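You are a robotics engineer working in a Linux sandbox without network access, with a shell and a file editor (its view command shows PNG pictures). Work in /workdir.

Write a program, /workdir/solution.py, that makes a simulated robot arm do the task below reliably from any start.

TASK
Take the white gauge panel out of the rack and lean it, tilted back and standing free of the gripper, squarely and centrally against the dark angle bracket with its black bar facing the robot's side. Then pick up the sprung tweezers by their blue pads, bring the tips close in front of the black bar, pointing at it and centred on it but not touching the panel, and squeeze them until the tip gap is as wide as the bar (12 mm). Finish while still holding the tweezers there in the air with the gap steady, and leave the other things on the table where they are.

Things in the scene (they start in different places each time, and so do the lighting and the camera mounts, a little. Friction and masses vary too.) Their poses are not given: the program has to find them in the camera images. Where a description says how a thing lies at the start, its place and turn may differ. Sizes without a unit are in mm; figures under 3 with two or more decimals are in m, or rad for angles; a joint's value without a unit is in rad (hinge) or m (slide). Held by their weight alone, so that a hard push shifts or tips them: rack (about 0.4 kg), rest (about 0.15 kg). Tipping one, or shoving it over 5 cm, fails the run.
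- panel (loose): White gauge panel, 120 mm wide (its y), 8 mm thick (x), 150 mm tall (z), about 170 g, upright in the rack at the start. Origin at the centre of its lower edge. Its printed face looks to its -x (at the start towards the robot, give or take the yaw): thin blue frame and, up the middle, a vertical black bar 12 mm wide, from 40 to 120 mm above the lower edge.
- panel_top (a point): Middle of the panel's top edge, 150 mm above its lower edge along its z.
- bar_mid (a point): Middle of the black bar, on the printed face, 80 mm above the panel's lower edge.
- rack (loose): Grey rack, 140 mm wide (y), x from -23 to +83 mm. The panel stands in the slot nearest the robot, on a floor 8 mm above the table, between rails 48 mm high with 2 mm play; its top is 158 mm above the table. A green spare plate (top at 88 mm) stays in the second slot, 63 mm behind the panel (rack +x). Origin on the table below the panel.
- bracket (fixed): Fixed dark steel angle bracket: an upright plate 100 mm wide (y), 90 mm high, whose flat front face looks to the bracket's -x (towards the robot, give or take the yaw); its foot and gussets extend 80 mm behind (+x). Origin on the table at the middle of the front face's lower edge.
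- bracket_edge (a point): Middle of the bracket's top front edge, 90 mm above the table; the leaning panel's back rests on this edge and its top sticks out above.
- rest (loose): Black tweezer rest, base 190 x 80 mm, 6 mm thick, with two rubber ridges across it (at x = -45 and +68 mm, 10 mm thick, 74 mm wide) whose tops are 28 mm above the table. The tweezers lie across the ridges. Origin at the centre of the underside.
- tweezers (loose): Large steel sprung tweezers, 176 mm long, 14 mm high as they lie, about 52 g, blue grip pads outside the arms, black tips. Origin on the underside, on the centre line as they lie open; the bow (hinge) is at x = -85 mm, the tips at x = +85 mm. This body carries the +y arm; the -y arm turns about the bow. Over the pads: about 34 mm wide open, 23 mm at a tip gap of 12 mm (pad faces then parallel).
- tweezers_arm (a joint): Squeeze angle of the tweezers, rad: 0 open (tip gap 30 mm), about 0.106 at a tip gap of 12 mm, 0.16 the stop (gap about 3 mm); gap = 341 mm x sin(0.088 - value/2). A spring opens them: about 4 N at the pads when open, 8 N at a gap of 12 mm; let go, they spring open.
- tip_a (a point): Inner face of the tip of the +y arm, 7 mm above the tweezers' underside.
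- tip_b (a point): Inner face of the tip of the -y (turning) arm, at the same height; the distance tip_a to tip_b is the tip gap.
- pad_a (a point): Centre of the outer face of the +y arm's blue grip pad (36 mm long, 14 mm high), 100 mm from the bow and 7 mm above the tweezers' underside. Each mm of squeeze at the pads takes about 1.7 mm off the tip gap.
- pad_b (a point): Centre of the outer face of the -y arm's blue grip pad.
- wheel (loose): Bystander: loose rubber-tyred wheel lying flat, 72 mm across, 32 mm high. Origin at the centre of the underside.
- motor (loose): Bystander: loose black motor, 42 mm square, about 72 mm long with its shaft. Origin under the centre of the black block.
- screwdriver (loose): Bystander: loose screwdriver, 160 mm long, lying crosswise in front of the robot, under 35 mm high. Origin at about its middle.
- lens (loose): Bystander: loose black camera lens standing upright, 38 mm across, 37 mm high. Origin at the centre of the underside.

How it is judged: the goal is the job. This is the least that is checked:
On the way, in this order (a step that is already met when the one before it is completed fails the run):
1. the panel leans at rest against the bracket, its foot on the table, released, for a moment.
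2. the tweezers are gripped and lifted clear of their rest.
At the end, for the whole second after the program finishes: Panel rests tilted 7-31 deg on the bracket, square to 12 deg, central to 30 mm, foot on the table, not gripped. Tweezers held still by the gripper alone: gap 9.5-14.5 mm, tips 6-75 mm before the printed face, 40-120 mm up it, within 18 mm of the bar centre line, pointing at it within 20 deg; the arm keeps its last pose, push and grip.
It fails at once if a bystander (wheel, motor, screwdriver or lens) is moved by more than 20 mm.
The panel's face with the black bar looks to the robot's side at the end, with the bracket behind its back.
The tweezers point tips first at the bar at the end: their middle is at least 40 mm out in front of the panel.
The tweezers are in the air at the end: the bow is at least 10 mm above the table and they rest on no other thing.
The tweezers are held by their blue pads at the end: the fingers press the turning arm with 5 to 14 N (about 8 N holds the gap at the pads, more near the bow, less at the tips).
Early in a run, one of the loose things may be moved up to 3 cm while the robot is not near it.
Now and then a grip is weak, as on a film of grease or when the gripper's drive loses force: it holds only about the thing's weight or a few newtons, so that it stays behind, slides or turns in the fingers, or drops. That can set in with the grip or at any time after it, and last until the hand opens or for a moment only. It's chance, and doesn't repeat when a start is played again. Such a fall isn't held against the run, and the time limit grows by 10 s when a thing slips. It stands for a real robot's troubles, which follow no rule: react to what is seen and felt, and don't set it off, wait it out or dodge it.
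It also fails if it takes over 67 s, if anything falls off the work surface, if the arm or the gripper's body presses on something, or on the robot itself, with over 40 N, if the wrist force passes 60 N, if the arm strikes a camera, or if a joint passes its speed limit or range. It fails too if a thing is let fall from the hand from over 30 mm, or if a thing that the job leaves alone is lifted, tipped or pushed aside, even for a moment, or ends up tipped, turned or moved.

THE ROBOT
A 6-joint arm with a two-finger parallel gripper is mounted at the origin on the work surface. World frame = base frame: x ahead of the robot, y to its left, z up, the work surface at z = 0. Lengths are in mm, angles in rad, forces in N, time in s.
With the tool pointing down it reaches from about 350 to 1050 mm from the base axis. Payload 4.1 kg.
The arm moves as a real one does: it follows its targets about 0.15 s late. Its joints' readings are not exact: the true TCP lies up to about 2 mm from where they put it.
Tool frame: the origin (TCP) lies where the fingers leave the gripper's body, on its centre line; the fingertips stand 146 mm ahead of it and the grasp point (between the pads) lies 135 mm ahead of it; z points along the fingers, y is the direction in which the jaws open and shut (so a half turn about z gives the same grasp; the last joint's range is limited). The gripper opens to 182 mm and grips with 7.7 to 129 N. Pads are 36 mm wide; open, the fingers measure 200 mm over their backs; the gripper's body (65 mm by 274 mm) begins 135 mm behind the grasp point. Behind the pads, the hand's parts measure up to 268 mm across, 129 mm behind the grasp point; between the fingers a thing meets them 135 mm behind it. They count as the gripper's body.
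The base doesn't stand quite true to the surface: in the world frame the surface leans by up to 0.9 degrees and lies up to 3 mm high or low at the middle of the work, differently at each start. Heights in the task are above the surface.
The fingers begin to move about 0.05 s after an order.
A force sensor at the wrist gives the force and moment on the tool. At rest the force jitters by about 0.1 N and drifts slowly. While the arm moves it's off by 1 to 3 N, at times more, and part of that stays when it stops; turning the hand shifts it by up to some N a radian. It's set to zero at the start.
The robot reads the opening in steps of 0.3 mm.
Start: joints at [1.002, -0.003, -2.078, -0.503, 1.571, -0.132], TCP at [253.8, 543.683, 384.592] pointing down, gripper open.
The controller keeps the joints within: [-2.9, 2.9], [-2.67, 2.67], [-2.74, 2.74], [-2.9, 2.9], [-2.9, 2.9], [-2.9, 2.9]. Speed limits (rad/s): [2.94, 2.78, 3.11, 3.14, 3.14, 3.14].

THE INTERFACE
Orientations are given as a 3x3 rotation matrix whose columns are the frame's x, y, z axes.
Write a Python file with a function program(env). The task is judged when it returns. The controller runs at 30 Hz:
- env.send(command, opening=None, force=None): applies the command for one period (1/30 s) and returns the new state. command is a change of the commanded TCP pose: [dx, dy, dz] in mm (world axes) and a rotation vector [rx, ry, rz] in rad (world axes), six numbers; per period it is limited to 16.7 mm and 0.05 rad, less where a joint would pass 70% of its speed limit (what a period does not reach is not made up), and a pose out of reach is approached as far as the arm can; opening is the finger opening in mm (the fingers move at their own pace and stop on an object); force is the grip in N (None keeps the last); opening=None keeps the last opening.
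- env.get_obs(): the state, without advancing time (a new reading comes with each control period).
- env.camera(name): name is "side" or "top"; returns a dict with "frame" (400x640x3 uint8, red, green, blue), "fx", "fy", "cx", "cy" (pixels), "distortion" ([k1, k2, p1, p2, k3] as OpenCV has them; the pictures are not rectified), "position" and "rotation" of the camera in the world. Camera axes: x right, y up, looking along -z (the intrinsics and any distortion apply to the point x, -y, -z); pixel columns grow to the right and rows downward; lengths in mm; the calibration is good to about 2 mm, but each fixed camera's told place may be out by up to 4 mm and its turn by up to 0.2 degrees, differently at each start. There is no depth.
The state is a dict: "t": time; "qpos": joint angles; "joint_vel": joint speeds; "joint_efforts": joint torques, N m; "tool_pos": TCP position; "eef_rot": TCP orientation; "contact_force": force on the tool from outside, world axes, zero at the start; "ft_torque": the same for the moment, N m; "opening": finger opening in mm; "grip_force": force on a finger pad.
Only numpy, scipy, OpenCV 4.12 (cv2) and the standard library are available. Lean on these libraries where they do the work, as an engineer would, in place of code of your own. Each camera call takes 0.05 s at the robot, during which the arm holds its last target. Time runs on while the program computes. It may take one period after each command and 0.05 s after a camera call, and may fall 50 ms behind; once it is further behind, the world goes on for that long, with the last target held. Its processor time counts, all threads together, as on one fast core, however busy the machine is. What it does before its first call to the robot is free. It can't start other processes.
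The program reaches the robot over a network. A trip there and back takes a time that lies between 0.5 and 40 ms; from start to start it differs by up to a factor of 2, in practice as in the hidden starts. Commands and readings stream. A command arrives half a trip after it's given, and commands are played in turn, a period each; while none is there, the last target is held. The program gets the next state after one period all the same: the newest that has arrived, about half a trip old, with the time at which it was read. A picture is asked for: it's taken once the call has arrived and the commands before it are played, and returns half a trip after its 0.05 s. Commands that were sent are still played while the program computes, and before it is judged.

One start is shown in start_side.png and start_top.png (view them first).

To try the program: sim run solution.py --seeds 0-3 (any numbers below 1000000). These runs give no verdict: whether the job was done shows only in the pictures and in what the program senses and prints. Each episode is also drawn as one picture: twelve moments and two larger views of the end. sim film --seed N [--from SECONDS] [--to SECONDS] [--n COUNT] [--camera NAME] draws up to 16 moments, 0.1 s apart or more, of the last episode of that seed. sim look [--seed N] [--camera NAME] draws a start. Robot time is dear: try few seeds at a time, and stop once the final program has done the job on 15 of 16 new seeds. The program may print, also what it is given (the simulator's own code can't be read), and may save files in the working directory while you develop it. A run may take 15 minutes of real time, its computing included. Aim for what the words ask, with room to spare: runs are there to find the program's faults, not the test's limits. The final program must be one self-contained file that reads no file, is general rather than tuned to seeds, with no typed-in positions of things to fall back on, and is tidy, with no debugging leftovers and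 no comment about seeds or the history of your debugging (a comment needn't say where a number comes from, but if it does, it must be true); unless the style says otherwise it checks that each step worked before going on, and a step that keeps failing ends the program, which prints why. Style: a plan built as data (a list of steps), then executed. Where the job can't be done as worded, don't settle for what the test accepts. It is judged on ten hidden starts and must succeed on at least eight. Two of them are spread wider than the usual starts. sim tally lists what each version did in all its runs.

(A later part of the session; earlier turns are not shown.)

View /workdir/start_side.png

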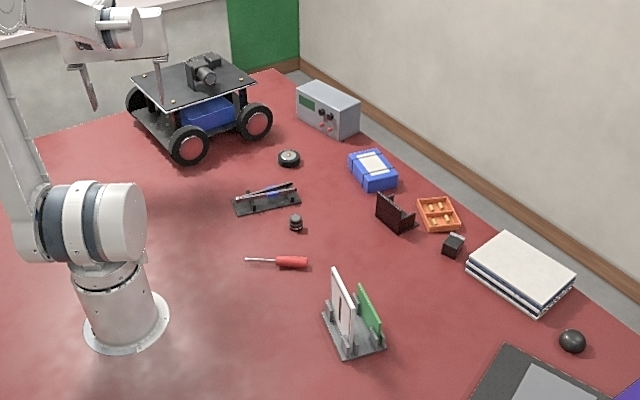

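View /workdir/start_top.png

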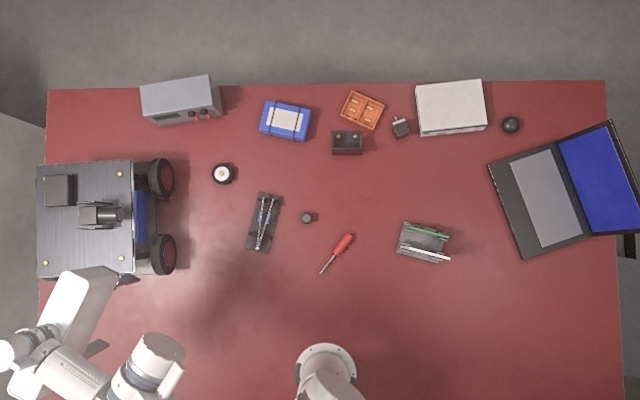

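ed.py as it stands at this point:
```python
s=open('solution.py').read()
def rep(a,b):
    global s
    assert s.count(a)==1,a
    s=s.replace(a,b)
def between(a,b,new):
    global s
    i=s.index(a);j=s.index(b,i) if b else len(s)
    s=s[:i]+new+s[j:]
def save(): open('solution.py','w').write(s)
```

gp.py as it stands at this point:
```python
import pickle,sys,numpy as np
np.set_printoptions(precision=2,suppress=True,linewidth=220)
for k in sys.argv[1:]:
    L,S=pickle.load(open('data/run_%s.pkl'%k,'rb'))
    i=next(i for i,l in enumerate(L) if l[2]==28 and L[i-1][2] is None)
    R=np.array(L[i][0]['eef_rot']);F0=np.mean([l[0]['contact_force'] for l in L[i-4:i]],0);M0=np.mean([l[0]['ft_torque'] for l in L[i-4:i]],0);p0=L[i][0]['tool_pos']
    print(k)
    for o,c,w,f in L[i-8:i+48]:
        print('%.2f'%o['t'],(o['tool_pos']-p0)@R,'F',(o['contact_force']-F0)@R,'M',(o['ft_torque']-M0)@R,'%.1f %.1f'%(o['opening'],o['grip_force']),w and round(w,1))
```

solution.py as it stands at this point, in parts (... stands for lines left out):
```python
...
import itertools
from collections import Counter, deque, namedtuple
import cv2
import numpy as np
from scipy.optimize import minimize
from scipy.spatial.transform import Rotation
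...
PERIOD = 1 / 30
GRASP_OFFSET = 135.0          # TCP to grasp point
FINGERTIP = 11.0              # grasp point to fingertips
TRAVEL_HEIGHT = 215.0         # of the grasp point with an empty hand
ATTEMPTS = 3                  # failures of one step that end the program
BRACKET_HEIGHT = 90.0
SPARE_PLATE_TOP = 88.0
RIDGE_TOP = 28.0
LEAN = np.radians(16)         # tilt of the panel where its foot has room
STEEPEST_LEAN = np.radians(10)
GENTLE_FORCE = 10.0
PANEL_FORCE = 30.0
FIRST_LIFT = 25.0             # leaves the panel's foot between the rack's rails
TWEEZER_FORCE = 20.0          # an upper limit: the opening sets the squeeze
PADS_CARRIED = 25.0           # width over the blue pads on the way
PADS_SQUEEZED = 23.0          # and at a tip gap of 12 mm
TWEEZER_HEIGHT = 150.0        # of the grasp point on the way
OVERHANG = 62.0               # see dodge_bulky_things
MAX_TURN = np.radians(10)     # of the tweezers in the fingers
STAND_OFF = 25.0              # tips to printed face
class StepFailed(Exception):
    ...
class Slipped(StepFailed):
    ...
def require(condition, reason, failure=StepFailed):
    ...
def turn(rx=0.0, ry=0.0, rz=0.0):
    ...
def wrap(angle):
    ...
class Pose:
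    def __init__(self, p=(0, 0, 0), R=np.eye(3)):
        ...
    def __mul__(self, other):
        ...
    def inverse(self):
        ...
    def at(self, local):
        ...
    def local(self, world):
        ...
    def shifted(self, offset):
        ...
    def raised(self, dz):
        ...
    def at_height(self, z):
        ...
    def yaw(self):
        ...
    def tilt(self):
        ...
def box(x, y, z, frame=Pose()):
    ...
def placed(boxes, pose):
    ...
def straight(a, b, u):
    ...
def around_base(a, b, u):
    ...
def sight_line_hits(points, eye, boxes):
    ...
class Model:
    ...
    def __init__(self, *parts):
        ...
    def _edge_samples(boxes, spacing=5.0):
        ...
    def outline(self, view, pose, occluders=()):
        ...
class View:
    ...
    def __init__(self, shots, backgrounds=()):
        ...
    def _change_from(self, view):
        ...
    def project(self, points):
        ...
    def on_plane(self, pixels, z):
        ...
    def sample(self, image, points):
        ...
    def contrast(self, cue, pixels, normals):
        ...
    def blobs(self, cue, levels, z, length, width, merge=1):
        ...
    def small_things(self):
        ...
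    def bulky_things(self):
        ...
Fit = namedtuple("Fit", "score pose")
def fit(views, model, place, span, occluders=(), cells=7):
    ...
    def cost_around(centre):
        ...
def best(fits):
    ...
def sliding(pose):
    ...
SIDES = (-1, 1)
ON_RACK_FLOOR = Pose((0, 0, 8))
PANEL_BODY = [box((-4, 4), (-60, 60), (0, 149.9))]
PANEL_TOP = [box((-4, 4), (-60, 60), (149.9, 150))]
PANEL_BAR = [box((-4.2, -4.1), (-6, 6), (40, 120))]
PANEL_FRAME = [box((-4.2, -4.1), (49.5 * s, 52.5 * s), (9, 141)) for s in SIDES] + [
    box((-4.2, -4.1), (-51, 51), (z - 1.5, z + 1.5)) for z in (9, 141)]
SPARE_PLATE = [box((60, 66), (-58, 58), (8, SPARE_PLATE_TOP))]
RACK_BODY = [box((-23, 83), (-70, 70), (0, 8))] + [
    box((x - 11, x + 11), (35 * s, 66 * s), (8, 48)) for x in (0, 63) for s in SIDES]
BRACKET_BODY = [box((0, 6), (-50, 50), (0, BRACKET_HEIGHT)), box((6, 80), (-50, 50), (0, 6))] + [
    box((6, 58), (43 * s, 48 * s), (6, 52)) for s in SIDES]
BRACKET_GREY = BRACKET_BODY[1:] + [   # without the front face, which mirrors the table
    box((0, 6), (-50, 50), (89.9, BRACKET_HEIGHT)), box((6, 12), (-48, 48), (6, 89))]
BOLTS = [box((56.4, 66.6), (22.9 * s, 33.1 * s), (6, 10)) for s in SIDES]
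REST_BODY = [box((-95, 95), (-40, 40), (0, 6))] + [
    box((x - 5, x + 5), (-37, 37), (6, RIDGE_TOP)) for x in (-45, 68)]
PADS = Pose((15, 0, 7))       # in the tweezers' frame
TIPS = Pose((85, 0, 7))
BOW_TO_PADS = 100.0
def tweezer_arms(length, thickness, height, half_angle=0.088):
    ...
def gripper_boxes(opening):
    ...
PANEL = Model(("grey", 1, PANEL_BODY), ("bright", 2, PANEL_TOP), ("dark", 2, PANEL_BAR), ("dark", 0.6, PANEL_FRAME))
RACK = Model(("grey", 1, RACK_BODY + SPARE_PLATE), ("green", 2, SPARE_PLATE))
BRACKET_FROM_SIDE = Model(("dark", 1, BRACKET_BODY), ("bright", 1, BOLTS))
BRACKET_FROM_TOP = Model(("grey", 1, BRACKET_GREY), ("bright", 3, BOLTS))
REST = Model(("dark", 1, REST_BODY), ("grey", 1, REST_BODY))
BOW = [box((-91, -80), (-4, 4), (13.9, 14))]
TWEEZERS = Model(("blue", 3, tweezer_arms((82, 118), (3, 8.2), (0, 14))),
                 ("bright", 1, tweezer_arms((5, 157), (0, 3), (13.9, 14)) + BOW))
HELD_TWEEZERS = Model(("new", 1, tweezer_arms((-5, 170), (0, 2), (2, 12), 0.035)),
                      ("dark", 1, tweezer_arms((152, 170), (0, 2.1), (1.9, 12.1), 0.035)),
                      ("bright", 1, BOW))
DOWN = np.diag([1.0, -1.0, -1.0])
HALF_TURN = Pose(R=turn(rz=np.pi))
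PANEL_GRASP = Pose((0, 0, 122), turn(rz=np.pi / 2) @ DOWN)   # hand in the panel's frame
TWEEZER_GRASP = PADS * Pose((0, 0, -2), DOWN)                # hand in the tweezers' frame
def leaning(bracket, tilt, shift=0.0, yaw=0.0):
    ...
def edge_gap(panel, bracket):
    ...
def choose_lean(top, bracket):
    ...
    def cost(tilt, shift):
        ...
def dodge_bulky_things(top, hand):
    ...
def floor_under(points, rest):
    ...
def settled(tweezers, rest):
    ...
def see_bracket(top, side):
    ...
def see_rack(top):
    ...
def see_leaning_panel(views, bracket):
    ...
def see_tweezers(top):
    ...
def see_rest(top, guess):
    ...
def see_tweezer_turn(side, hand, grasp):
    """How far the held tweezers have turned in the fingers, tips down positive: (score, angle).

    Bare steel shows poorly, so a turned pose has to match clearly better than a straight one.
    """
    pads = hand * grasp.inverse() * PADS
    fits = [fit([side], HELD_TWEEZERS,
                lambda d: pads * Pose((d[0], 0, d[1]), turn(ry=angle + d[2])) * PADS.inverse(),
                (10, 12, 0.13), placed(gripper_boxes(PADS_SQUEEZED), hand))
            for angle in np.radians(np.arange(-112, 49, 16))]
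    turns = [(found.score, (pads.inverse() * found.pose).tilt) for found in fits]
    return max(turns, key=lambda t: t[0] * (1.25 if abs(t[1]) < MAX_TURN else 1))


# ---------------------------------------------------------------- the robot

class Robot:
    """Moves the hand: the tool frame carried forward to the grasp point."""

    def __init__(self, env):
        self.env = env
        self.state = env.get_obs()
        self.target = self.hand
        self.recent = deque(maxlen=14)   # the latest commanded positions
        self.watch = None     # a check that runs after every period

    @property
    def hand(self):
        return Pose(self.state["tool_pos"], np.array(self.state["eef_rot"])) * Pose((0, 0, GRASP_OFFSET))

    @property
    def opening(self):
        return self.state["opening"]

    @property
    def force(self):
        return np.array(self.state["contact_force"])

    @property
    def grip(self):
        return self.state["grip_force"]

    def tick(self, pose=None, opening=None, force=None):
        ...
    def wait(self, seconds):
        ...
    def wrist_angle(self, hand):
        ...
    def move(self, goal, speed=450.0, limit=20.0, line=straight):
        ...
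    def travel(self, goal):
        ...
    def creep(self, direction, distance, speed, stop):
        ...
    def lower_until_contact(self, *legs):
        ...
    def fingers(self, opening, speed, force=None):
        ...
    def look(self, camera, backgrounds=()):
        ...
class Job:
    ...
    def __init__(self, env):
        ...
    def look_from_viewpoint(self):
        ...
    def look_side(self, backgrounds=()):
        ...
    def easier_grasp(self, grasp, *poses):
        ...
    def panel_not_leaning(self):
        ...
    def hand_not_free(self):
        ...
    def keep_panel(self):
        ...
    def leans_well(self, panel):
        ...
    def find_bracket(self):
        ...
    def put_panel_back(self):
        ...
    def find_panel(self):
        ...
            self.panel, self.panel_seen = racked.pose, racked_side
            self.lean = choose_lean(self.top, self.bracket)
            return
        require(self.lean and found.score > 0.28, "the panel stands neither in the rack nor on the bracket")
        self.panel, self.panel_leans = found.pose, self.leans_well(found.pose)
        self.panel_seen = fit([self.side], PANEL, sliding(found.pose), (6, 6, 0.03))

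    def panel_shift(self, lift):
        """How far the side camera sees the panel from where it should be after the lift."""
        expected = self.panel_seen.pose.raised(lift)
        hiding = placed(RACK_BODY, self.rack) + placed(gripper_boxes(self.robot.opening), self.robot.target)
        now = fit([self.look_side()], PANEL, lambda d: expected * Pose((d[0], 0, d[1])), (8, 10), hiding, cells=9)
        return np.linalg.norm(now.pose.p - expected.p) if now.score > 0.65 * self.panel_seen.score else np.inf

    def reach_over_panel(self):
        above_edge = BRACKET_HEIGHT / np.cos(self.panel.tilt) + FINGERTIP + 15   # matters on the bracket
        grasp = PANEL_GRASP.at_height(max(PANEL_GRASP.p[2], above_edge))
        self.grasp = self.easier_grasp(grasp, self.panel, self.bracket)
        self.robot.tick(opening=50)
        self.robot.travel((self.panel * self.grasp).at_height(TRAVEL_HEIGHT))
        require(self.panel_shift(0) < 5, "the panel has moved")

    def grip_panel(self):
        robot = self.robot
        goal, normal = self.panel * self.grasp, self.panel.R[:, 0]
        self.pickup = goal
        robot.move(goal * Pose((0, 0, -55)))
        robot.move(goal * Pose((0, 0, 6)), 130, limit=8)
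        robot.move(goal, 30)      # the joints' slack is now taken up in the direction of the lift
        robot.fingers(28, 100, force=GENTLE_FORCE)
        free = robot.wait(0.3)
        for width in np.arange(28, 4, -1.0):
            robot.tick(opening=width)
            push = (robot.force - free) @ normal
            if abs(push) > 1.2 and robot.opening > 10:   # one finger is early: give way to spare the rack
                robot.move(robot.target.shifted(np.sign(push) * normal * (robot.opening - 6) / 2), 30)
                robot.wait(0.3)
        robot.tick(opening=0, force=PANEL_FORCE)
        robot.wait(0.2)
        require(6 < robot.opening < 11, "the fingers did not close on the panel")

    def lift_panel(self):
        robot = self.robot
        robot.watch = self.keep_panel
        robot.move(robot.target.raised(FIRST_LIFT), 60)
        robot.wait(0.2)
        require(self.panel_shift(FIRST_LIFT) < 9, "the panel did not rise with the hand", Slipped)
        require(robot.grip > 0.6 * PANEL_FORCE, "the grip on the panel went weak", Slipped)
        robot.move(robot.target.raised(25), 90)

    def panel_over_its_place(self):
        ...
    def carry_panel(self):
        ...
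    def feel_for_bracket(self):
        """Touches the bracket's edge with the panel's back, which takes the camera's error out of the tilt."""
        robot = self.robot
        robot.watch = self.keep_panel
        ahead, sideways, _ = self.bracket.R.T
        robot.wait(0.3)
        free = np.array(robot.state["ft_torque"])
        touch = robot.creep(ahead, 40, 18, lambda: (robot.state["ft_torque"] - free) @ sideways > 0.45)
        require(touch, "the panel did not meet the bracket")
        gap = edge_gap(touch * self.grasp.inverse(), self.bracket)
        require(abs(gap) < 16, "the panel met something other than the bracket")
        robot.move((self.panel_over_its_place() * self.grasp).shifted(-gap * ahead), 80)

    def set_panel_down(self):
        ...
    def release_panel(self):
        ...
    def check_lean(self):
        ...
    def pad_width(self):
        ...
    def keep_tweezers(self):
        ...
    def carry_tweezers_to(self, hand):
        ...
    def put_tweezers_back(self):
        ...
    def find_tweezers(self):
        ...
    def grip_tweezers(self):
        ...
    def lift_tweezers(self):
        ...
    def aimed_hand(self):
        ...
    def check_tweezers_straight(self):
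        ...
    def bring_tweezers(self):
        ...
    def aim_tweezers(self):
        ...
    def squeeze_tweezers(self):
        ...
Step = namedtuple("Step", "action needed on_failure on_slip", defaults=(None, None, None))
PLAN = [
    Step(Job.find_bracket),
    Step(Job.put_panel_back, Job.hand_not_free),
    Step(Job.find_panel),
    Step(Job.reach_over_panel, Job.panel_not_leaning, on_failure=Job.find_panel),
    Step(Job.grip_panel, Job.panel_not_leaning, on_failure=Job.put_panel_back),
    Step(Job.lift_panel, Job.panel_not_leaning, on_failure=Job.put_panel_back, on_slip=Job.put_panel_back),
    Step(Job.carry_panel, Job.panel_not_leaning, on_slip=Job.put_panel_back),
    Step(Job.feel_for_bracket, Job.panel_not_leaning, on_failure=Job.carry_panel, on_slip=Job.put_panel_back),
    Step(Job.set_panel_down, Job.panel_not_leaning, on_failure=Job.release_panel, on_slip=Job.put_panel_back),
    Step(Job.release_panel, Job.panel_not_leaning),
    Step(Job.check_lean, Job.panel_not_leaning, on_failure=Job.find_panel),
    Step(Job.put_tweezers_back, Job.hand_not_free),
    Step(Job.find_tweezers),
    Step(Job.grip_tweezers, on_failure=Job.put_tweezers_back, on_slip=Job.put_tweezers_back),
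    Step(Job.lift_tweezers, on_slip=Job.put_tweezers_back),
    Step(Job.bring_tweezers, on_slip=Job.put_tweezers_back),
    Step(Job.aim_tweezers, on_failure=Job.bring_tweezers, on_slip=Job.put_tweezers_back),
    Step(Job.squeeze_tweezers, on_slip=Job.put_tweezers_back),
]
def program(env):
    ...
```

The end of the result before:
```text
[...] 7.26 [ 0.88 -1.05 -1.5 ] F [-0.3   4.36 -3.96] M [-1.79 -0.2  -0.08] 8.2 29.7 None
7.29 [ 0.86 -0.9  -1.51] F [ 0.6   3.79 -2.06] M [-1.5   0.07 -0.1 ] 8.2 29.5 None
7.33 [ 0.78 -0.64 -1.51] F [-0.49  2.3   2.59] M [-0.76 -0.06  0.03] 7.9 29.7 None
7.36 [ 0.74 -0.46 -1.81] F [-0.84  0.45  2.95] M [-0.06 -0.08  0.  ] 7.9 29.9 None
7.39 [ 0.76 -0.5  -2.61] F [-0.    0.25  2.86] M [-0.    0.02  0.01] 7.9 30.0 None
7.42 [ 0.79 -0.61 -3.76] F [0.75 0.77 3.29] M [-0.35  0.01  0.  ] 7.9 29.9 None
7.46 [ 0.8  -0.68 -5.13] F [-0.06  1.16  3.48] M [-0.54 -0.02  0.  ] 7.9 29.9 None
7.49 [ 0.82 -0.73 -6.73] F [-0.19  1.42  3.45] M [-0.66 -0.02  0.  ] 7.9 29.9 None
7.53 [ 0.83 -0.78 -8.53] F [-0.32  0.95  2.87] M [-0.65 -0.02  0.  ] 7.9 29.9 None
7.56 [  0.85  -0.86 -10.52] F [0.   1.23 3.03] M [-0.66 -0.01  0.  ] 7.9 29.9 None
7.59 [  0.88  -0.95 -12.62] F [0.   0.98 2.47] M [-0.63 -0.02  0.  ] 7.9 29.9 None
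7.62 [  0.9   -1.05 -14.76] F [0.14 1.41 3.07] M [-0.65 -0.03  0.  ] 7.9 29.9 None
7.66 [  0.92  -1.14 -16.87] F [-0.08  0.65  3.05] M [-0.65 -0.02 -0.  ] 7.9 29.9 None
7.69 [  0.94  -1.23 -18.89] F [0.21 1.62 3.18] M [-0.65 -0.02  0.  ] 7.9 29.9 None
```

```bash
cd /workdir && cat > e1.py <<'E'
from ed import rep,between,save
between('    def panel_shift(self','    def reach_over_panel','''    def see_panel_again(self, *lifts):
        """Seeks the panel in a side view about the given heights over where it stood: (score, shift)."""
        side = self.look_side()
        hiding = placed(RACK_BODY, self.rack) + placed(gripper_boxes(self.robot.opening), self.robot.target)
        pinch = Pose(PANEL_GRASP.p)
        before = self.panel_seen.pose * pinch
        now = best(fit([side], PANEL,
                       lambda d: before.raised(lift) * Pose((d[0], 0, d[1]), turn(ry=d[2])) * pinch.inverse(),
                       (8, 6, 0.025), hiding) for lift in lifts)
        return now.score, now.pose.at(pinch.p) - before.p

''')
rep('''        require(self.panel_shift(0) < 5, "the panel has moved")
''','''        score, shift = self.see_panel_again(0)
        require(score > 0.65 * self.panel_seen.score and np.linalg.norm(shift) < 5, "the panel has moved")
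''')
between('        free = robot.wait(0.3)\n        for width','        robot.tick(opening=0, force=PANEL','''        robot.wait(0.3)
        free, width = robot.torque, 28.0
        for _ in range(150):      # the hand gives way as it closes, or it would drag the rack along
            push = np.cross(robot.torque - free, goal.R[:, 2]) @ normal
            if abs(push) > 0.15:
                robot.tick(robot.target.shifted(0.3 * np.sign(push) * normal))
            elif width > 7:
                width -= 0.8 if width > 12 else 0.15
                robot.tick(opening=width)
            else:
                break
''')
rep('''        require(self.panel_shift(FIRST_LIFT) < 9, "the panel did not rise with the hand", Slipped)
''','''        _, shift = self.see_panel_again(0, FIRST_LIFT / 2, FIRST_LIFT)
        require(shift[2] > FIRST_LIFT - 11, "the panel did not rise with the hand", Slipped)
''')
rep('''    @property
    def grip(self):''','''    @property
    def torque(self):
        return np.array(self.state["ft_torque"])

    @property
    def grip(self):''')
rep('''free = np.array(robot.state["ft_torque"])''','free = robot.torque')
rep('''(robot.state["ft_torque"] - free)''','(robot.torque - free)')
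save()
E
python3 e1.py; cat >> dbg.py <<'E'
_sp=Job.see_panel_again
def _sp2(s,*l):
    r=_sp(s,*l);print('again %.2f/%.2f'%(r[0],s.panel_seen.score),r[1].round(1));return r
Job.see_panel_again=_sp2
E
cat solution.py dbg.py rec.py > dev.py; sim run dev.py --seeds 110; sim tally | tail -4; sim run dev.py --seeds 312; sim tally | tail -4
```

```text
seed 110: ran (36.5 s, 1.18 s of it while the program computed)
  peaks (forces smoothed over 0.04 s; joint_speed as a share of its limit): {'wrist_N': 15.12, 'joint_speed': 0.31}
  printed:
    lean 0.14 tilt 0.7 yaw -1.7 y 26.4
    choose_lean (16, 0)
    again 0.50/0.46 [-0.7 -0.   0.9]
    again 0.40/0.46 [-9.8 -0.4 28.9]
    lean 0.51 tilt 16.0 yaw 0.7 y 1.4
    dodge_bulky_things [0. 0.]
    see_tweezer_turn 0.40 0.1
    see_tweezer_turn 0.41 -0.4
    Done: the panel leans at 16 deg, and the tweezers' pads are held 23.0 mm wide with 8.3 N.
    log 53306
seed 110 drawn, picture: /workdir/pics/film_147_110.png
1 run
version 21, solution.py: 17 runs, on seeds 2,300-315; peak wrist force 19 N, highest fall 0 mm, largest shift of a thing to be left alone 11 mm
version 22, dev.py: 1 runs, on seeds 312; peak wrist force 7 N, highest fall 0 mm, largest shift of a thing to be left alone 3 mm
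version 23, dev.py: 1 runs, on seeds 110; peak wrist force 15 N, highest fall 0 mm, largest shift of a thing to be left alone 8 mm
The program as it stands hasn't run.
seed 312: ran (36.5 s, 1.12 s of it while the program computed)
  peaks (forces smoothed over 0.04 s; joint_speed as a share of its limit): {'wrist_N': 12.34, 'joint_speed': 0.34}
  printed:
    lean 0.04 tilt 8.4 yaw 1.7 y 29.5
    choose_lean (16, 0)
    again 0.47/0.45 [ 0. -0.  0.]
    again 0.25/0.45 [-9.9  3.4 24. ]
    lean 0.46 tilt 14.8 yaw 1.2 y 4.4
    dodge_bulky_things [0. 0.]
    see_tweezer_turn 0.42 4.5
    see_tweezer_turn 0.44 4.6
    Done: the panel leans at 15 deg, and the tweezers' pads are held 23.0 mm wide with 8.3 N.
    log 19566
seed 312 drawn, picture: /workdir/pics/film_148_312.png
1 run
version 21, solution.py: 17 runs, on seeds 2,300-315; peak wrist force 19 N, highest fall 0 mm, largest shift of a thing to be left alone 11 mm
version 22, dev.py: 1 runs, on seeds 312; peak wrist force 7 N, highest fall 0 mm, largest shift of a thing to be left alone 3 mm
version 23, dev.py: 2 runs, on seeds 110,312; peak wrist force 15 N, highest fall 0 mm, largest shift of a thing to be left alone 11 mm
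The program as it stands hasn't run.
```

```bash
cd /workdir && sed -i 's/l\[2\]==28 and L\[i-1\]\[2\] is None/l[2] and abs(l[2]-27.2)<.01 and L[i-1][2] is None/; s/L\[i-8:i+48\]/L[i+14:i+100]/' gp.py; python3 gp.py 53306 19566
```

```text
53306
6.58 [ 0.34 -0.61 -0.83] F [-0.08  0.18 -0.55] M [-0.    0.03  0.01] 18.0 0.0 16.0
6.62 [ 0.35 -0.62 -0.83] F [-0.66 -0.44 -0.43] M [ 0.03 -0.04  0.01] 17.4 0.0 15.2
6.65 [ 0.57 -0.54 -0.84] F [ 0.24 -0.36 -0.55] M [-0.01  0.03  0.01] 16.4 0.0 14.4
6.68 [ 0.81 -0.45 -0.84] F [ 0.27 -0.11 -0.38] M [-0.02  0.05  0.01] 15.7 0.0 13.6
6.72 [ 1.   -0.38 -0.85] F [-0.2  -0.25 -0.34] M [-0.01  0.04  0.01] 15.1 0.0 12.8
6.75 [ 1.13 -0.34 -0.85] F [-0.03 -0.05 -0.41] M [0.   0.03 0.  ] 14.1 0.0 12.0
6.78 [ 1.22 -0.31 -0.86] F [-0.44 -0.22 -0.3 ] M [-0.02  0.03  0.01] 13.4 0.0 11.8
6.82 [ 1.27 -0.29 -0.86] F [ 0.02 -0.1  -0.33] M [-0.    0.03  0.01] 12.8 0.0 11.7
6.85 [ 1.3  -0.29 -0.86] F [-0.16 -0.21 -0.56] M [-0.01  0.03  0.  ] 12.1 0.0 11.5
6.88 [ 1.31 -0.28 -0.86] F [-0.26 -0.36 -0.45] M [-0.01  0.03  0.01] 11.8 0.0 11.4
6.92 [ 1.32 -0.28 -0.86] F [ 0.08 -0.45 -0.35] M [-0.01  0.03  0.01] 11.8 0.0 11.2
6.95 [ 1.32 -0.28 -0.87] F [-0.35 -0.33 -0.36] M [-0.01  0.03  0.  ] 11.5 0.0 11.1
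6.98 [ 1.32 -0.28 -0.87] F [-0.25 -0.51 -0.35] M [0.06 0.04 0.  ] 11.5 0.1 10.9
7.02 [ 1.32 -0.28 -0.87] F [-0.57 -0.43 -0.49] M [-0.01  0.03  0.01] 11.2 0.0 10.8
7.05 [ 1.32 -0.28 -0.87] F [-0.32 -0.73 -0.26] M [0.06 0.04 0.01] 11.2 0.1 10.6
7.08 [ 1.33 -0.28 -0.87] F [-0.11 -0.41 -0.22] M [0.04 0.04 0.01] 10.8 0.1 10.5
7.12 [ 1.33 -0.29 -0.88] F [-0.14 -0.72 -0.27] M [0.03 0.03 0.01] 10.8 0.0 10.3
7.15 [ 1.33 -0.29 -0.88] F [-0.29 -0.5  -0.36] M [0.11 0.03 0.  ] 10.5 0.2 10.2
7.18 [ 1.33 -0.3  -0.89] F [-0.51 -0.91 -0.16] M [0.12 0.01 0.01] 10.5 0.2 10.0
7.22 [ 1.33 -0.3  -0.89] F [-0.12 -0.83 -0.29] M [0.11 0.01 0.  ] 10.2 0.2 9.9
7.25 [ 1.33 -0.3  -0.89] F [-0.3  -1.08 -0.29] M [0.12 0.01 0.  ] 10.2 0.2 9.7
7.28 [ 1.33 -0.3  -0.89] F [-0.1  -0.68 -0.36] M [0.1  0.   0.01] 10.2 0.2 9.6
7.32 [ 1.33 -0.31 -0.9 ] F [-0.19 -0.98  0.1 ] M [ 0.3   0.02 -0.  ] 9.8 2.0 9.4
7.35 [ 1.33 -0.32 -0.9 ] F [ 0.04 -2.23  0.74] M [0.67 0.06 0.  ] 9.8 5.4 None
7.38 [ 1.32 -0.33 -0.91] F [ 0.28 -2.94  1.13] M [0.95 0.07 0.  ] 9.8 7.4 None
7.42 [ 1.32 -0.33 -0.91] F [-0.21 -2.87  1.12] M [0.95 0.05 0.  ] 9.5 7.5 None
7.45 [ 1.32 -0.33 -0.91] F [-0.1  -2.95  0.91] M [ 0.95  0.04 -0.  ] 9.5 7.6 None
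7.48 [ 1.36 -0.39 -0.96] F [-0.91 -2.15  2.93] M [ 0.61 -0.07 -0.  ] 9.5 5.1 None
7.52 [ 1.49 -0.6  -1.23] F [-0.38 -1.08  2.23] M [ 0.3  -0.07 -0.01] 9.5 2.2 None
7.55 [ 1.67 -0.89 -1.58] F [-0.2   0.28 -0.05] M [-0.01  0.01  0.01] 9.5 0.1 None
7.58 [ 1.85 -1.23 -1.98] F [ 0.02 -0.04 -0.68] M [0.   0.02 0.01] 9.5 0.0 9.3
7.62 [ 2.05 -1.59 -2.4 ] F [ 0.23  0.19 -0.1 ] M [0.03 0.02 0.01] 9.5 0.0 9.1
7.65 [ 2.23 -1.9  -2.77] F [ 0.09 -0.28 -0.68] M [0.02 0.03 0.01] 9.2 0.0 9.0
7.68 [ 2.36 -2.13 -3.05] F [ 0.22  0.04 -0.58] M [0.03 0.03 0.01] 9.2 0.0 8.8
7.72 [ 2.44 -2.28 -3.22] F [ 0.14 -0.38 -0.54] M [0.04 0.01 0.01] 9.2 0.0 8.7
7.75 [ 2.48 -2.35 -3.3 ] F [ 0.09 -0.5  -0.3 ] M [ 0.05  0.01 -0.  ] 8.9 0.0 8.5
7.78 [ 2.44 -2.28 -3.19] F [ 0.41 -0.03 -1.71] M [ 0.11  0.11 -0.02] 8.9 1.7 8.4
7.82 [ 2.45 -2.31 -3.22] F [ 0.45 -1.18 -1.47] M [ 0.5   0.14 -0.02] 8.9 5.3 8.2
7.85 [ 2.45 -2.32 -3.23] F [-0.01 -1.24 -0.45] M [ 0.51  0.04 -0.  ] 8.5 5.7 None
7.88 [ 2.45 -2.34 -3.23] F [-0.2  -1.77 -0.74] M [ 0.63  0.01 -0.04] 8.5 7.3 None
7.92 [ 2.47 -2.38 -3.16] F [-0.35 -1.79 -7.74] M [ 0.72 -0.07 -0.04] 8.5 8.6 None
7.95 [ 2.54 -2.55 -3.13] F [-1.65 -1.46 -9.5 ] M [ 0.58 -0.46 -0.04] 8.5 7.5 None
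7.98 [ 2.66 -2.81 -3.15] F [-3.06 -1.09 -8.37] M [ 0.42 -0.9  -0.04] 8.5 5.7 None
8.02 [ 2.81 -3.05 -3.12] F [-3.07 -0.93 -7.44] M [ 0.33 -0.79 -0.03] 8.5 4.8 None
8.05 [ 2.92 -3.26 -3.04] F [-2.65 -0.97 -6.63] M [ 0.28 -0.74 -0.04] 8.5 4.3 None
8.08 [ 3.03 -3.45 -2.93] F [-2.69 -0.96 -6.43] M [ 0.24 -0.7  -0.04] 8.2 4.1 None
8.12 [ 3.14 -3.63 -2.82] F [-2.47 -0.78 -5.47] M [ 0.21 -0.65 -0.04] 8.2 3.6 None
8.15 [ 3.25 -3.82 -2.71] F [-2.01 -1.13 -5.14] M [ 0.19 -0.59 -0.04] 8.2 3.2 None
8.18 [ 3.36 -4.01 -2.62] F [-1.94 -0.67 -4.33] M [ 0.17 -0.53 -0.04] 8.2 2.7 None
8.22 [ 3.47 -4.2  -2.49] F [-1.78 -1.   -3.53] M [ 0.13 -0.46 -0.04] 8.2 2.3 8.1
8.25 [ 3.57 -4.4  -2.33] F [-1.57 -0.21 -3.82] M [ 0.15 -0.51 -0.04] 8.2 2.8 7.9
8.28 [ 3.68 -4.63 -2.22] F [-3.07 -0.5  -7.62] M [ 0.28 -0.84 -0.07] 8.2 5.2 7.8
8.32 [ 3.79 -4.9  -2.24] F [ -4.57  -1.05 -10.76] M [ 0.41 -1.36 -0.09] 8.2 8.3 None
8.35 [ 3.92 -5.14 -2.3 ] F [-4.7  -1.26 -8.99] M [ 0.46 -1.44 -0.09] 8.2 10.0 None
8.38 [ 4.01 -5.31 -2.34] F [-4.85 -0.61 -8.09] M [ 0.44 -1.5  -0.07] 8.2 10.0 None
8.42 [ 4.09 -5.45 -2.36] F [-5.43 -0.96 -8.44] M [ 0.44 -1.55 -0.08] 8.2 10.0 None
8.45 [ 4.17 -5.61 -2.37] F [-5.18 -0.56 -9.27] M [ 0.4  -1.53 -0.07] 8.2 9.7 None
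8.48 [ 4.09 -5.84 -2.36] F [-4.24 -0.1  -8.24] M [ 0.37 -1.16 -0.06] 7.9 9.0 None
8.52 [ 3.9  -6.07 -2.25] F [-4.08 -0.24 -8.94] M [ 0.39 -1.01 -0.07] 7.9 8.7 None
8.55 [ 3.79 -6.37 -2.23] F [-2.77 -0.46 -7.31] M [ 0.34 -0.64 -0.07] 7.9 7.6 None
8.58 [ 3.71 -6.65 -2.18] F [-2.53 -0.39 -6.88] M [ 0.23 -0.57 -0.07] 7.9 7.1 None
8.62 [ 3.68 -6.94 -2.16] F [-2.22  0.33 -8.4 ] M [-0.08 -0.53 -0.08] 7.9 7.5 None
8.65 [ 3.67 -7.23 -2.16] F [-2.38  1.28 -9.54] M [-0.41 -0.58 -0.06] 7.9 8.5 7.6
8.68 [ 3.67 -7.52 -2.15] F [ -2.54   1.66 -10.12] M [-0.58 -0.61 -0.06] 7.9 10.0 None
8.72 [ 3.68 -7.77 -2.15] F [ -2.16   1.58 -10.34] M [-0.61 -0.61 -0.06] 7.9 10.0 None
8.75 [ 3.69 -7.94 -2.15] F [ -2.28   1.52 -10.44] M [-0.62 -0.63 -0.05] 8.2 10.0 None
8.78 [ 3.7  -8.   -2.15] F [ -2.77   1.43 -10.64] M [-0.61 -0.65 -0.04] 8.2 10.0 None
8.82 [ 3.69 -8.   -2.15] F [ -2.36   1.68 -10.85] M [-0.63 -0.65 -0.04] 8.2 10.0 None
8.85 [ 3.7  -8.   -2.15] F [ -2.22   1.67 -10.8 ] M [-0.63 -0.65 -0.05] 8.2 10.0 None
8.88 [ 3.7  -8.   -2.14] F [ -2.5    1.74 -10.48] M [-0.64 -0.65 -0.05] 8.2 10.0 None
8.92 [ 3.7  -7.99 -2.14] F [ -2.46   1.64 -10.65] M [-0.64 -0.65 -0.05] 8.2 10.0 None
8.95 [ 3.7  -7.99 -2.14] F [ -2.52   1.62 -10.59] M [-0.63 -0.65 -0.05] 8.2 10.0 None
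8.98 [ 3.7  -7.99 -2.14] F [ -2.66   1.84 -10.79] M [-0.64 -0.65 -0.04] 8.2 10.0 None
9.02 [ 3.7  -8.   -2.14] F [ -2.6    1.57 -10.85] M [-0.63 -0.65 -0.04] 8.2 10.0 None
9.05 [ 3.7  -7.99 -2.14] F [ -2.62   1.53 -10.72] M [-0.63 -0.65 -0.04] 8.2 10.0 None
9.08 [ 3.7  -8.   -2.15] F [ -2.48   1.45 -10.59] M [-0.63 -0.66 -0.05] 8.2 10.0 None
9.12 [ 3.7  -7.99 -2.14] F [ -2.45   1.56 -10.55] M [-0.64 -0.65 -0.04] 8.2 10.0 None
9.15 [ 3.7  -8.   -2.15] F [ -2.59   1.81 -10.67] M [-0.63 -0.66 -0.05] 8.2 10.0 None
9.18 [ 3.7  -7.99 -2.15] F [ -2.58   1.63 -10.85] M [-0.64 -0.65 -0.05] 8.2 10.0 None
9.22 [ 3.7  -7.99 -2.14] F [ -2.63   1.69 -10.74] M [-0.64 -0.66 -0.05] 8.2 10.0 None
9.25 [ 3.7  -8.   -2.15] F [ -2.51   1.45 -10.73] M [-0.64 -0.65 -0.05] 8.2 10.0 None
9.28 [ 3.69 -7.97 -2.17] F [-1.89  1.58 -6.29] M [-0.61 -0.48 -0.03] 8.2 10.0 None
9.32 [ 3.69 -7.92 -2.23] F [1.11 0.65 1.99] M [0.11 0.16 0.01] 7.9 7.5 None
9.35 [ 3.69 -7.9  -2.39] F [ 1.04 -0.88  0.04] M [0.01 0.19 0.01] 7.9 10.0 7.5
9.38 [ 3.46 -7.52 -2.23] F [ 0.43 -0.9   0.65] M [ 0.09 -0.    0.01] 7.9 10.0 7.3
9.42 [ 3.23 -7.   -2.14] F [ 3.57 -1.2  -7.91] M [0.5  1.06 0.01] 7.9 10.0 7.2
19566
7.04 [ 0.17 -0.38 -0.75] F [-0.31 -0.23  0.07] M [-0.01 -0.    0.02] 18.0 0.0 16.0
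7.08 [ 0.19 -0.39 -0.83] F [-0.71 -0.02  0.33] M [-0.02 -0.    0.02] 17.4 0.0 15.2
7.11 [ 0.19 -0.41 -0.89] F [-0.31 -0.6   0.61] M [0.07 0.01 0.01] 16.4 0.2 14.4
7.14 [ 0.19 -0.42 -0.91] F [-0.58 -0.45 -0.2 ] M [ 0.03 -0.02  0.01] 15.7 0.0 13.6
7.17 [ 0.2  -0.42 -0.92] F [-0.39 -0.3   0.3 ] M [-0.01 -0.01  0.01] 15.1 0.0 12.8
7.21 [ 0.2  -0.42 -0.92] F [-0.52 -0.22  0.13] M [-0.01 -0.    0.01] 14.1 0.0 12.0
7.24 [ 0.2  -0.42 -0.92] F [-0.43 -0.01  0.2 ] M [-0.01  0.    0.01] 13.4 0.0 11.8
7.28 [ 0.2  -0.42 -0.92] F [-0.21 -0.16  0.21] M [-0.01 -0.    0.01] 12.8 0.0 11.7
7.31 [ 0.2  -0.43 -0.93] F [-0.27 -0.29  0.09] M [-0.   -0.    0.01] 12.1 0.0 11.5
7.34 [ 0.2  -0.42 -0.92] F [-0.38 -0.14  0.12] M [-0.02  0.    0.01] 11.8 0.0 11.4
7.38 [ 0.2  -0.42 -0.93] F [-0.47 -0.29  0.03] M [-0.   -0.    0.01] 11.8 0.0 11.2
7.41 [ 0.2  -0.42 -0.92] F [-0.36 -0.16  0.07] M [ 0.01 -0.    0.01] 11.5 0.0 11.1
7.44 [ 0.2  -0.42 -0.92] F [-0.25 -0.28 -0.21] M [0.02 0.   0.01] 11.5 0.1 10.9
7.47 [ 0.22 -0.42 -0.92] F [-0.99 -0.52  0.07] M [ 0.03 -0.1   0.  ] 11.2 0.0 10.8
7.51 [ 0.42 -0.36 -0.92] F [0.01 0.07 0.18] M [-0.01 -0.01  0.01] 11.2 0.0 10.6
7.54 [ 0.64 -0.3  -0.92] F [-0.07 -0.21 -0.19] M [-0.02  0.    0.01] 10.8 0.0 10.5
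7.58 [ 0.81 -0.25 -0.92] F [ 0.18 -0.44  0.16] M [ 0.   -0.   -0.01] 10.8 0.0 10.3
7.61 [ 0.92 -0.22 -0.92] F [ 0.19 -0.25  0.02] M [-0.02  0.   -0.  ] 10.5 0.0 10.2
7.64 [ 1.   -0.2  -0.92] F [ 0.28 -0.17 -0.25] M [-0.02  0.01  0.  ] 10.5 0.0 10.0
7.67 [ 1.04 -0.19 -0.92] F [ 0.14 -0.08 -0.09] M [-0.02  0.   -0.  ] 10.2 0.0 9.9
7.71 [ 1.06 -0.18 -0.92] F [ 0.   -0.11 -0.15] M [-0.01 -0.01 -0.  ] 10.2 0.0 9.7
7.74 [ 1.07 -0.18 -0.92] F [-0.13 -0.34 -0.19] M [-0.01 -0.    0.  ] 9.8 0.0 9.6
7.78 [ 1.08 -0.18 -0.92] F [ 0.1  -0.33 -0.07] M [-0.02 -0.01 -0.  ] 9.8 0.0 9.4
7.81 [ 1.08 -0.17 -0.92] F [ 0.05 -0.15 -0.24] M [-0.02 -0.01 -0.  ] 9.8 0.0 9.3
7.84 [ 1.08 -0.17 -0.92] F [ 0.11 -0.22  0.04] M [-0.01  0.   -0.  ] 9.5 0.0 9.1
7.88 [ 1.08 -0.17 -0.92] F [ 0.07 -0.42 -0.03] M [-0.01 -0.   -0.  ] 9.5 0.0 9.0
7.91 [ 1.08 -0.17 -0.92] F [ 0.07 -0.2  -0.23] M [-0.02 -0.01 -0.  ] 9.2 0.0 8.8
7.94 [ 1.08 -0.17 -0.92] F [-0.08 -0.26 -0.32] M [-0.02 -0.   -0.  ] 9.2 0.0 8.7
7.97 [ 1.08 -0.18 -0.93] F [ 0.08 -0.49 -0.24] M [ 0.09 -0.   -0.02] 8.9 1.0 8.5
8.01 [ 1.08 -0.18 -0.93] F [ 0.11 -1.08  0.29] M [ 0.35  0.05 -0.02] 8.9 3.2 8.4
8.04 [ 1.08 -0.19 -0.93] F [ 0.1  -1.59  0.39] M [ 0.52  0.05 -0.01] 8.9 4.8 None
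8.07 [ 1.07 -0.2  -0.94] F [ 0.14 -2.45  1.45] M [ 0.86  0.06 -0.06] 8.5 7.1 None
8.11 [ 1.07 -0.2  -0.94] F [-0.09 -2.68  1.51] M [ 0.89 -0.01 -0.07] 8.5 7.4 None
8.14 [ 1.07 -0.2  -0.94] F [-0.02 -2.46  1.38] M [ 0.88 -0.04 -0.08] 8.5 7.4 None
8.18 [ 1.11 -0.28 -1.02] F [-0.79 -1.51  3.4 ] M [ 0.5  -0.15 -0.05] 8.5 4.2 None
8.21 [ 1.22 -0.5  -1.28] F [-0.94 -0.89  1.75] M [ 0.16 -0.05 -0.02] 8.5 1.3 None
8.24 [ 1.38 -0.81 -1.64] F [-0.29 -0.21 -0.33] M [-0.02  0.    0.  ] 8.5 0.0 None
8.28 [ 1.54 -1.16 -2.03] F [ 0.09 -0.04 -0.14] M [-0.01 -0.01  0.  ] 8.5 0.0 8.2
8.31 [ 1.71 -1.52 -2.43] F [-0.08 -0.    0.25] M [-0.   -0.01  0.01] 8.5 0.0 8.1
8.34 [ 1.86 -1.84 -2.79] F [-0.01 -0.31 -0.06] M [ 0.02 -0.01  0.  ] 8.2 0.0 7.9
8.38 [ 1.96 -2.07 -3.05] F [-0.46 -0.6   0.  ] M [ 0.02 -0.01  0.  ] 8.2 0.1 7.8
8.41 [ 2.02 -2.2  -3.19] F [-0.01 -0.53  1.06] M [ 0.03 -0.04 -0.01] 8.2 0.8 7.6
8.44 [ 2.04 -2.23 -3.19] F [ 0.14 -0.15  0.54] M [ 0.02  0.06 -0.  ] 7.9 9.5 7.5
8.47 [ 2.07 -2.3  -3.16] F [-0.07 -0.25 -8.78] M [-0.06 -0.01 -0.02] 7.9 10.0 7.3
8.51 [ 2.12 -2.44 -3.15] F [ -1.32   0.67 -11.16] M [-0.31 -0.43 -0.01] 7.9 10.0 7.2
8.54 [ 2.17 -2.6  -3.16] F [-2.85  0.78 -8.61] M [-0.45 -0.83 -0.01] 7.9 10.0 None
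8.57 [ 2.21 -2.7  -3.15] F [ -3.64   1.25 -10.93] M [-0.47 -1.01 -0.01] 7.9 10.0 None
8.61 [ 2.22 -2.74 -3.14] F [ -3.87   0.92 -11.72] M [-0.45 -1.11 -0.01] 7.9 10.0 None
8.64 [ 2.22 -2.73 -3.14] F [ -4.04   0.9  -11.75] M [-0.46 -1.1  -0.01] 7.9 10.0 None
8.68 [ 2.22 -2.74 -3.14] F [ -4.14   0.98 -11.75] M [-0.45 -1.1  -0.01] 7.9 10.0 None
8.71 [ 2.22 -2.73 -3.14] F [ -3.87   1.09 -11.61] M [-0.46 -1.1  -0.01] 7.9 10.0 None
8.74 [ 2.22 -2.73 -3.14] F [ -4.11   1.1  -11.83] M [-0.46 -1.1  -0.02] 7.9 10.0 None
8.78 [ 2.22 -2.73 -3.14] F [ -3.87   1.12 -11.84] M [-0.46 -1.1  -0.02] 7.9 10.0 None
8.81 [ 2.22 -2.73 -3.14] F [ -3.85   1.04 -11.78] M [-0.46 -1.1  -0.01] 7.9 10.0 None
8.84 [ 2.22 -2.73 -3.14] F [ -3.82   1.18 -11.64] M [-0.46 -1.11 -0.01] 7.9 10.0 None
8.88 [ 2.22 -2.73 -3.14] F [ -3.62   1.14 -11.81] M [-0.46 -1.1  -0.01] 7.9 10.0 None
8.91 [ 2.22 -2.73 -3.14] F [ -4.07   1.04 -11.56] M [-0.46 -1.11 -0.01] 7.9 10.0 None
8.94 [ 2.22 -2.73 -3.14] F [ -3.9    1.16 -11.72] M [-0.46 -1.11 -0.01] 7.9 10.0 None
8.97 [ 2.22 -2.74 -3.14] F [ -3.73   0.95 -11.9 ] M [-0.46 -1.1  -0.01] 7.9 10.0 None
9.01 [ 2.22 -2.73 -3.14] F [ -3.73   0.77 -11.26] M [-0.44 -1.09 -0.01] 7.9 10.0 None
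9.04 [ 2.22 -2.68 -3.17] F [-2.65  1.14 -4.35] M [-0.45 -0.76  0.02] 7.9 10.0 None
9.07 [ 2.24 -2.65 -3.28] F [-0.37  0.24  2.34] M [-0.2  -0.06 -0.  ] 7.9 10.0 None
9.11 [ 2.25 -2.67 -3.48] F [0.03 0.07 2.5 ] M [-0.02  0.01 -0.  ] 7.9 10.0 None
9.14 [ 2.17 -2.51 -3.6 ] F [ 0.43 -0.54  1.16] M [0.04 0.08 0.  ] 7.9 10.0 7.0
9.18 [ 1.95 -2.03 -3.45] F [ 0.14 -0.68  1.52] M [0.05 0.05 0.  ] 7.9 10.0 6.9
9.21 [ 1.65 -1.41 -3.21] F [ 0.73 -3.11 -0.27] M [ 0.91  0.29 -0.1 ] 7.9 30.0 0
9.24 [ 1.46 -0.91 -3.18] F [ 4.57 -4.97 -8.35] M [1.83 1.38 0.08] 7.9 30.1 None
9.28 [ 1.28 -0.53 -3.22] F [ 4.86 -5.43 -2.81] M [1.8  1.12 0.19] 7.9 30.0 None
9.31 [ 1.09 -0.18 -3.18] F [ 2.27 -5.25 -1.82] M [1.51 0.49 0.08] 7.9 30.1 None
9.34 [ 1.    0.08 -3.18] F [ 4.57 -5.92 -8.11] M [1.92 1.29 0.1 ] 7.9 30.1 None
9.38 [ 0.91  0.23 -3.19] F [ 3.81 -5.64 -5.23] M [1.84 1.03 0.15] 7.9 30.1 None
9.41 [ 0.85  0.32 -3.18] F [ 2.18 -5.4  -5.31] M [1.8  0.78 0.11] 7.9 30.0 None
9.44 [ 0.84  0.36 -3.18] F [ 2.94 -5.74 -6.27] M [1.87 0.9  0.11] 7.9 30.1 None
9.47 [ 0.84  0.37 -3.18] F [ 2.97 -5.89 -5.57] M [1.87 0.92 0.11] 7.9 30.1 None
9.51 [ 0.84  0.38 -3.19] F [ 2.86 -5.99 -4.42] M [1.85 0.91 0.11] 7.9 30.1 None
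9.54 [ 0.79  0.43 -3.17] F [ 0.27 -3.72 -2.04] M [1.16 0.25 0.06] 7.9 30.0 None
9.57 [ 0.76  0.54 -3.18] F [ 2.13 -5.08 -1.7 ] M [1.62 0.72 0.06] 7.9 30.0 None
9.61 [ 0.63  0.79 -3.18] F [ 1.34 -4.53 -0.01] M [1.34 0.45 0.08] 7.9 30.1 None
9.64 [ 0.43  1.25 -3.16] F [ 0.29 -0.79 -0.37] M [0.49 0.35 0.  ] 7.9 30.0 None
9.68 [ 0.16  1.82 -3.25] F [ 0.4  -1.36  3.08] M [0.42 0.25 0.03] 7.9 30.0 None
9.71 [-0.14  2.46 -3.56] F [ 0.84 -1.62  3.15] M [0.61 0.2  0.03] 7.9 30.0 None
9.74 [-0.44  3.1  -4.14] F [ 0.74 -2.39  3.81] M [0.64 0.17 0.03] 7.9 30.0 None
9.78 [-0.76  3.78 -4.94] F [-0.15 -1.95  3.7 ] M [0.66 0.17 0.04] 7.9 30.0 None
9.81 [-1.1   4.52 -5.88] F [-0.59 -2.54  3.43] M [0.68 0.17 0.03] 7.9 30.0 None
9.84 [-1.47  5.32 -6.89] F [ 0.02 -2.37  2.98] M [0.73 0.17 0.02] 7.9 30.0 None
9.88 [-1.84  6.11 -7.98] F [-0.88 -1.06  4.18] M [0.57 0.09 0.02] 7.9 30.0 None
```

```bash
cd /workdir && cat > e2.py <<'E'
from ed import rep,between,save
between('    def grip_panel(self','        robot.tick(opening=0, force=PANEL','''    def feel_off_centre(self, normal):
        """Closes the fingers until the panel binds, and returns its offset from them along the normal.

        An off-centre hand first tilts the panel in its slot, and then pushes it with one finger.
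        """
        robot = self.robot
        robot.fingers(28, 100, force=GENTLE_FORCE)
        robot.wait(0.3)
        free = robot.torque
        for width in np.r_[np.arange(28, 12, -0.8), np.arange(12, 7.8, -0.15)]:
            robot.tick(opening=width)
            push = np.cross(robot.torque - free, robot.hand.R[:, 2]) @ normal
            if abs(push) > 0.22:
                slack = max(robot.opening - 8, 0)
                return np.sign(push) * min(3.2 * slack, 5.4 + slack / 2)
        return 0.0

    def grip_panel(self):
        """Centres the hand on the panel by touch, so as not to drag the rack, and then grips."""
        robot = self.robot
        goal, normal = self.panel * self.grasp, self.panel.R[:, 0]
        self.pickup = goal
        robot.move(goal * Pose((0, 0, -55)))
        for tries_left in (2, 1, 0):
            robot.move(goal * Pose((0, 0, 6)), 130, limit=8)
            robot.move(goal, 30)  # the joints' slack is now taken up in the direction of the lift
            offset = self.feel_off_centre(normal)
            if abs(offset) < 2.5 or not tries_left:
                break
            robot.fingers(34, 100)
            goal = goal.shifted(offset * normal)
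            robot.move(goal * Pose((0, 0, -20)))
''')
save()
E
python3 e2.py; cat >> dbg.py <<'E'
_fo=Job.feel_off_centre
def _fo2(s,n):
    r=_fo(s,n);print('off %.1f at %.1f'%(r,s.robot.state['t']));return r
Job.feel_off_centre=_fo2
E
cat solution.py dbg.py rec.py > dev.py; sim run dev.py --seeds 110; sim tally | tail -2; sim run dev.py --seeds 312; sim tally | tail -2
```

```text
seed 110: ran (36.0 s, 1.12 s of it while the program computed)
  peaks (forces smoothed over 0.04 s; joint_speed as a share of its limit): {'wrist_N': 10.88, 'joint_speed': 0.31}
  printed:
    lean 0.14 tilt 0.7 yaw -1.7 y 26.4
    choose_lean (16, 0)
    again 0.50/0.46 [-0.6 -0.   0.7]
    off 5.9 at 7.3
    off 0.6 at 10.5
    again 0.44/0.46 [-1.6 -0.1 25.7]
    lean 0.51 tilt 16.2 yaw 1.0 y -0.4
    dodge_bulky_things [0. 0.]
    see_tweezer_turn 0.39 -0.2
    see_tweezer_turn 0.42 -0.4
    Done: the panel leans at 16 deg, and the tweezers' pads are held 23.0 mm wide with 8.3 N.
    log 53306
seed 110 drawn, picture: /workdir/pics/film_149_110.png
1 run
version 24, dev.py: 1 runs, on seeds 110; peak wrist force 11 N, highest fall 0 mm, largest shift of a thing to be left alone 0 mm
The program as it stands hasn't run.
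seed 312: ran (38.81 s, 1.16 s of it while the program computed)
  peaks (forces smoothed over 0.04 s; joint_speed as a share of its limit): {'wrist_N': 9.84, 'joint_speed': 0.33}
  printed:
    lean 0.04 tilt 8.4 yaw 1.7 y 29.5
    choose_lean (16, 0)
    again 0.47/0.45 [ 0.  -0.  -0.2]
    off 2.7 at 8.1
    off 0.0 at 11.3
    again 0.29/0.45 [-3.2  1.1 27.9]
    lean 0.46 tilt 14.5 yaw 1.4 y 1.6
    dodge_bulky_things [0. 0.]
    see_tweezer_turn 0.43 5.0
    see_tweezer_turn 0.44 4.8
    Done: the panel leans at 14 deg, and the tweezers' pads are held 23.0 mm wide with 8.3 N.
    log 19566
seed 312 drawn, picture: /workdir/pics/film_150_312.png
1 run
version 24, dev.py: 2 runs, on seeds 110,312; peak wrist force 11 N, highest fall 0 mm, largest shift of a thing to be left alone 1 mm
The program as it stands hasn't run.
```

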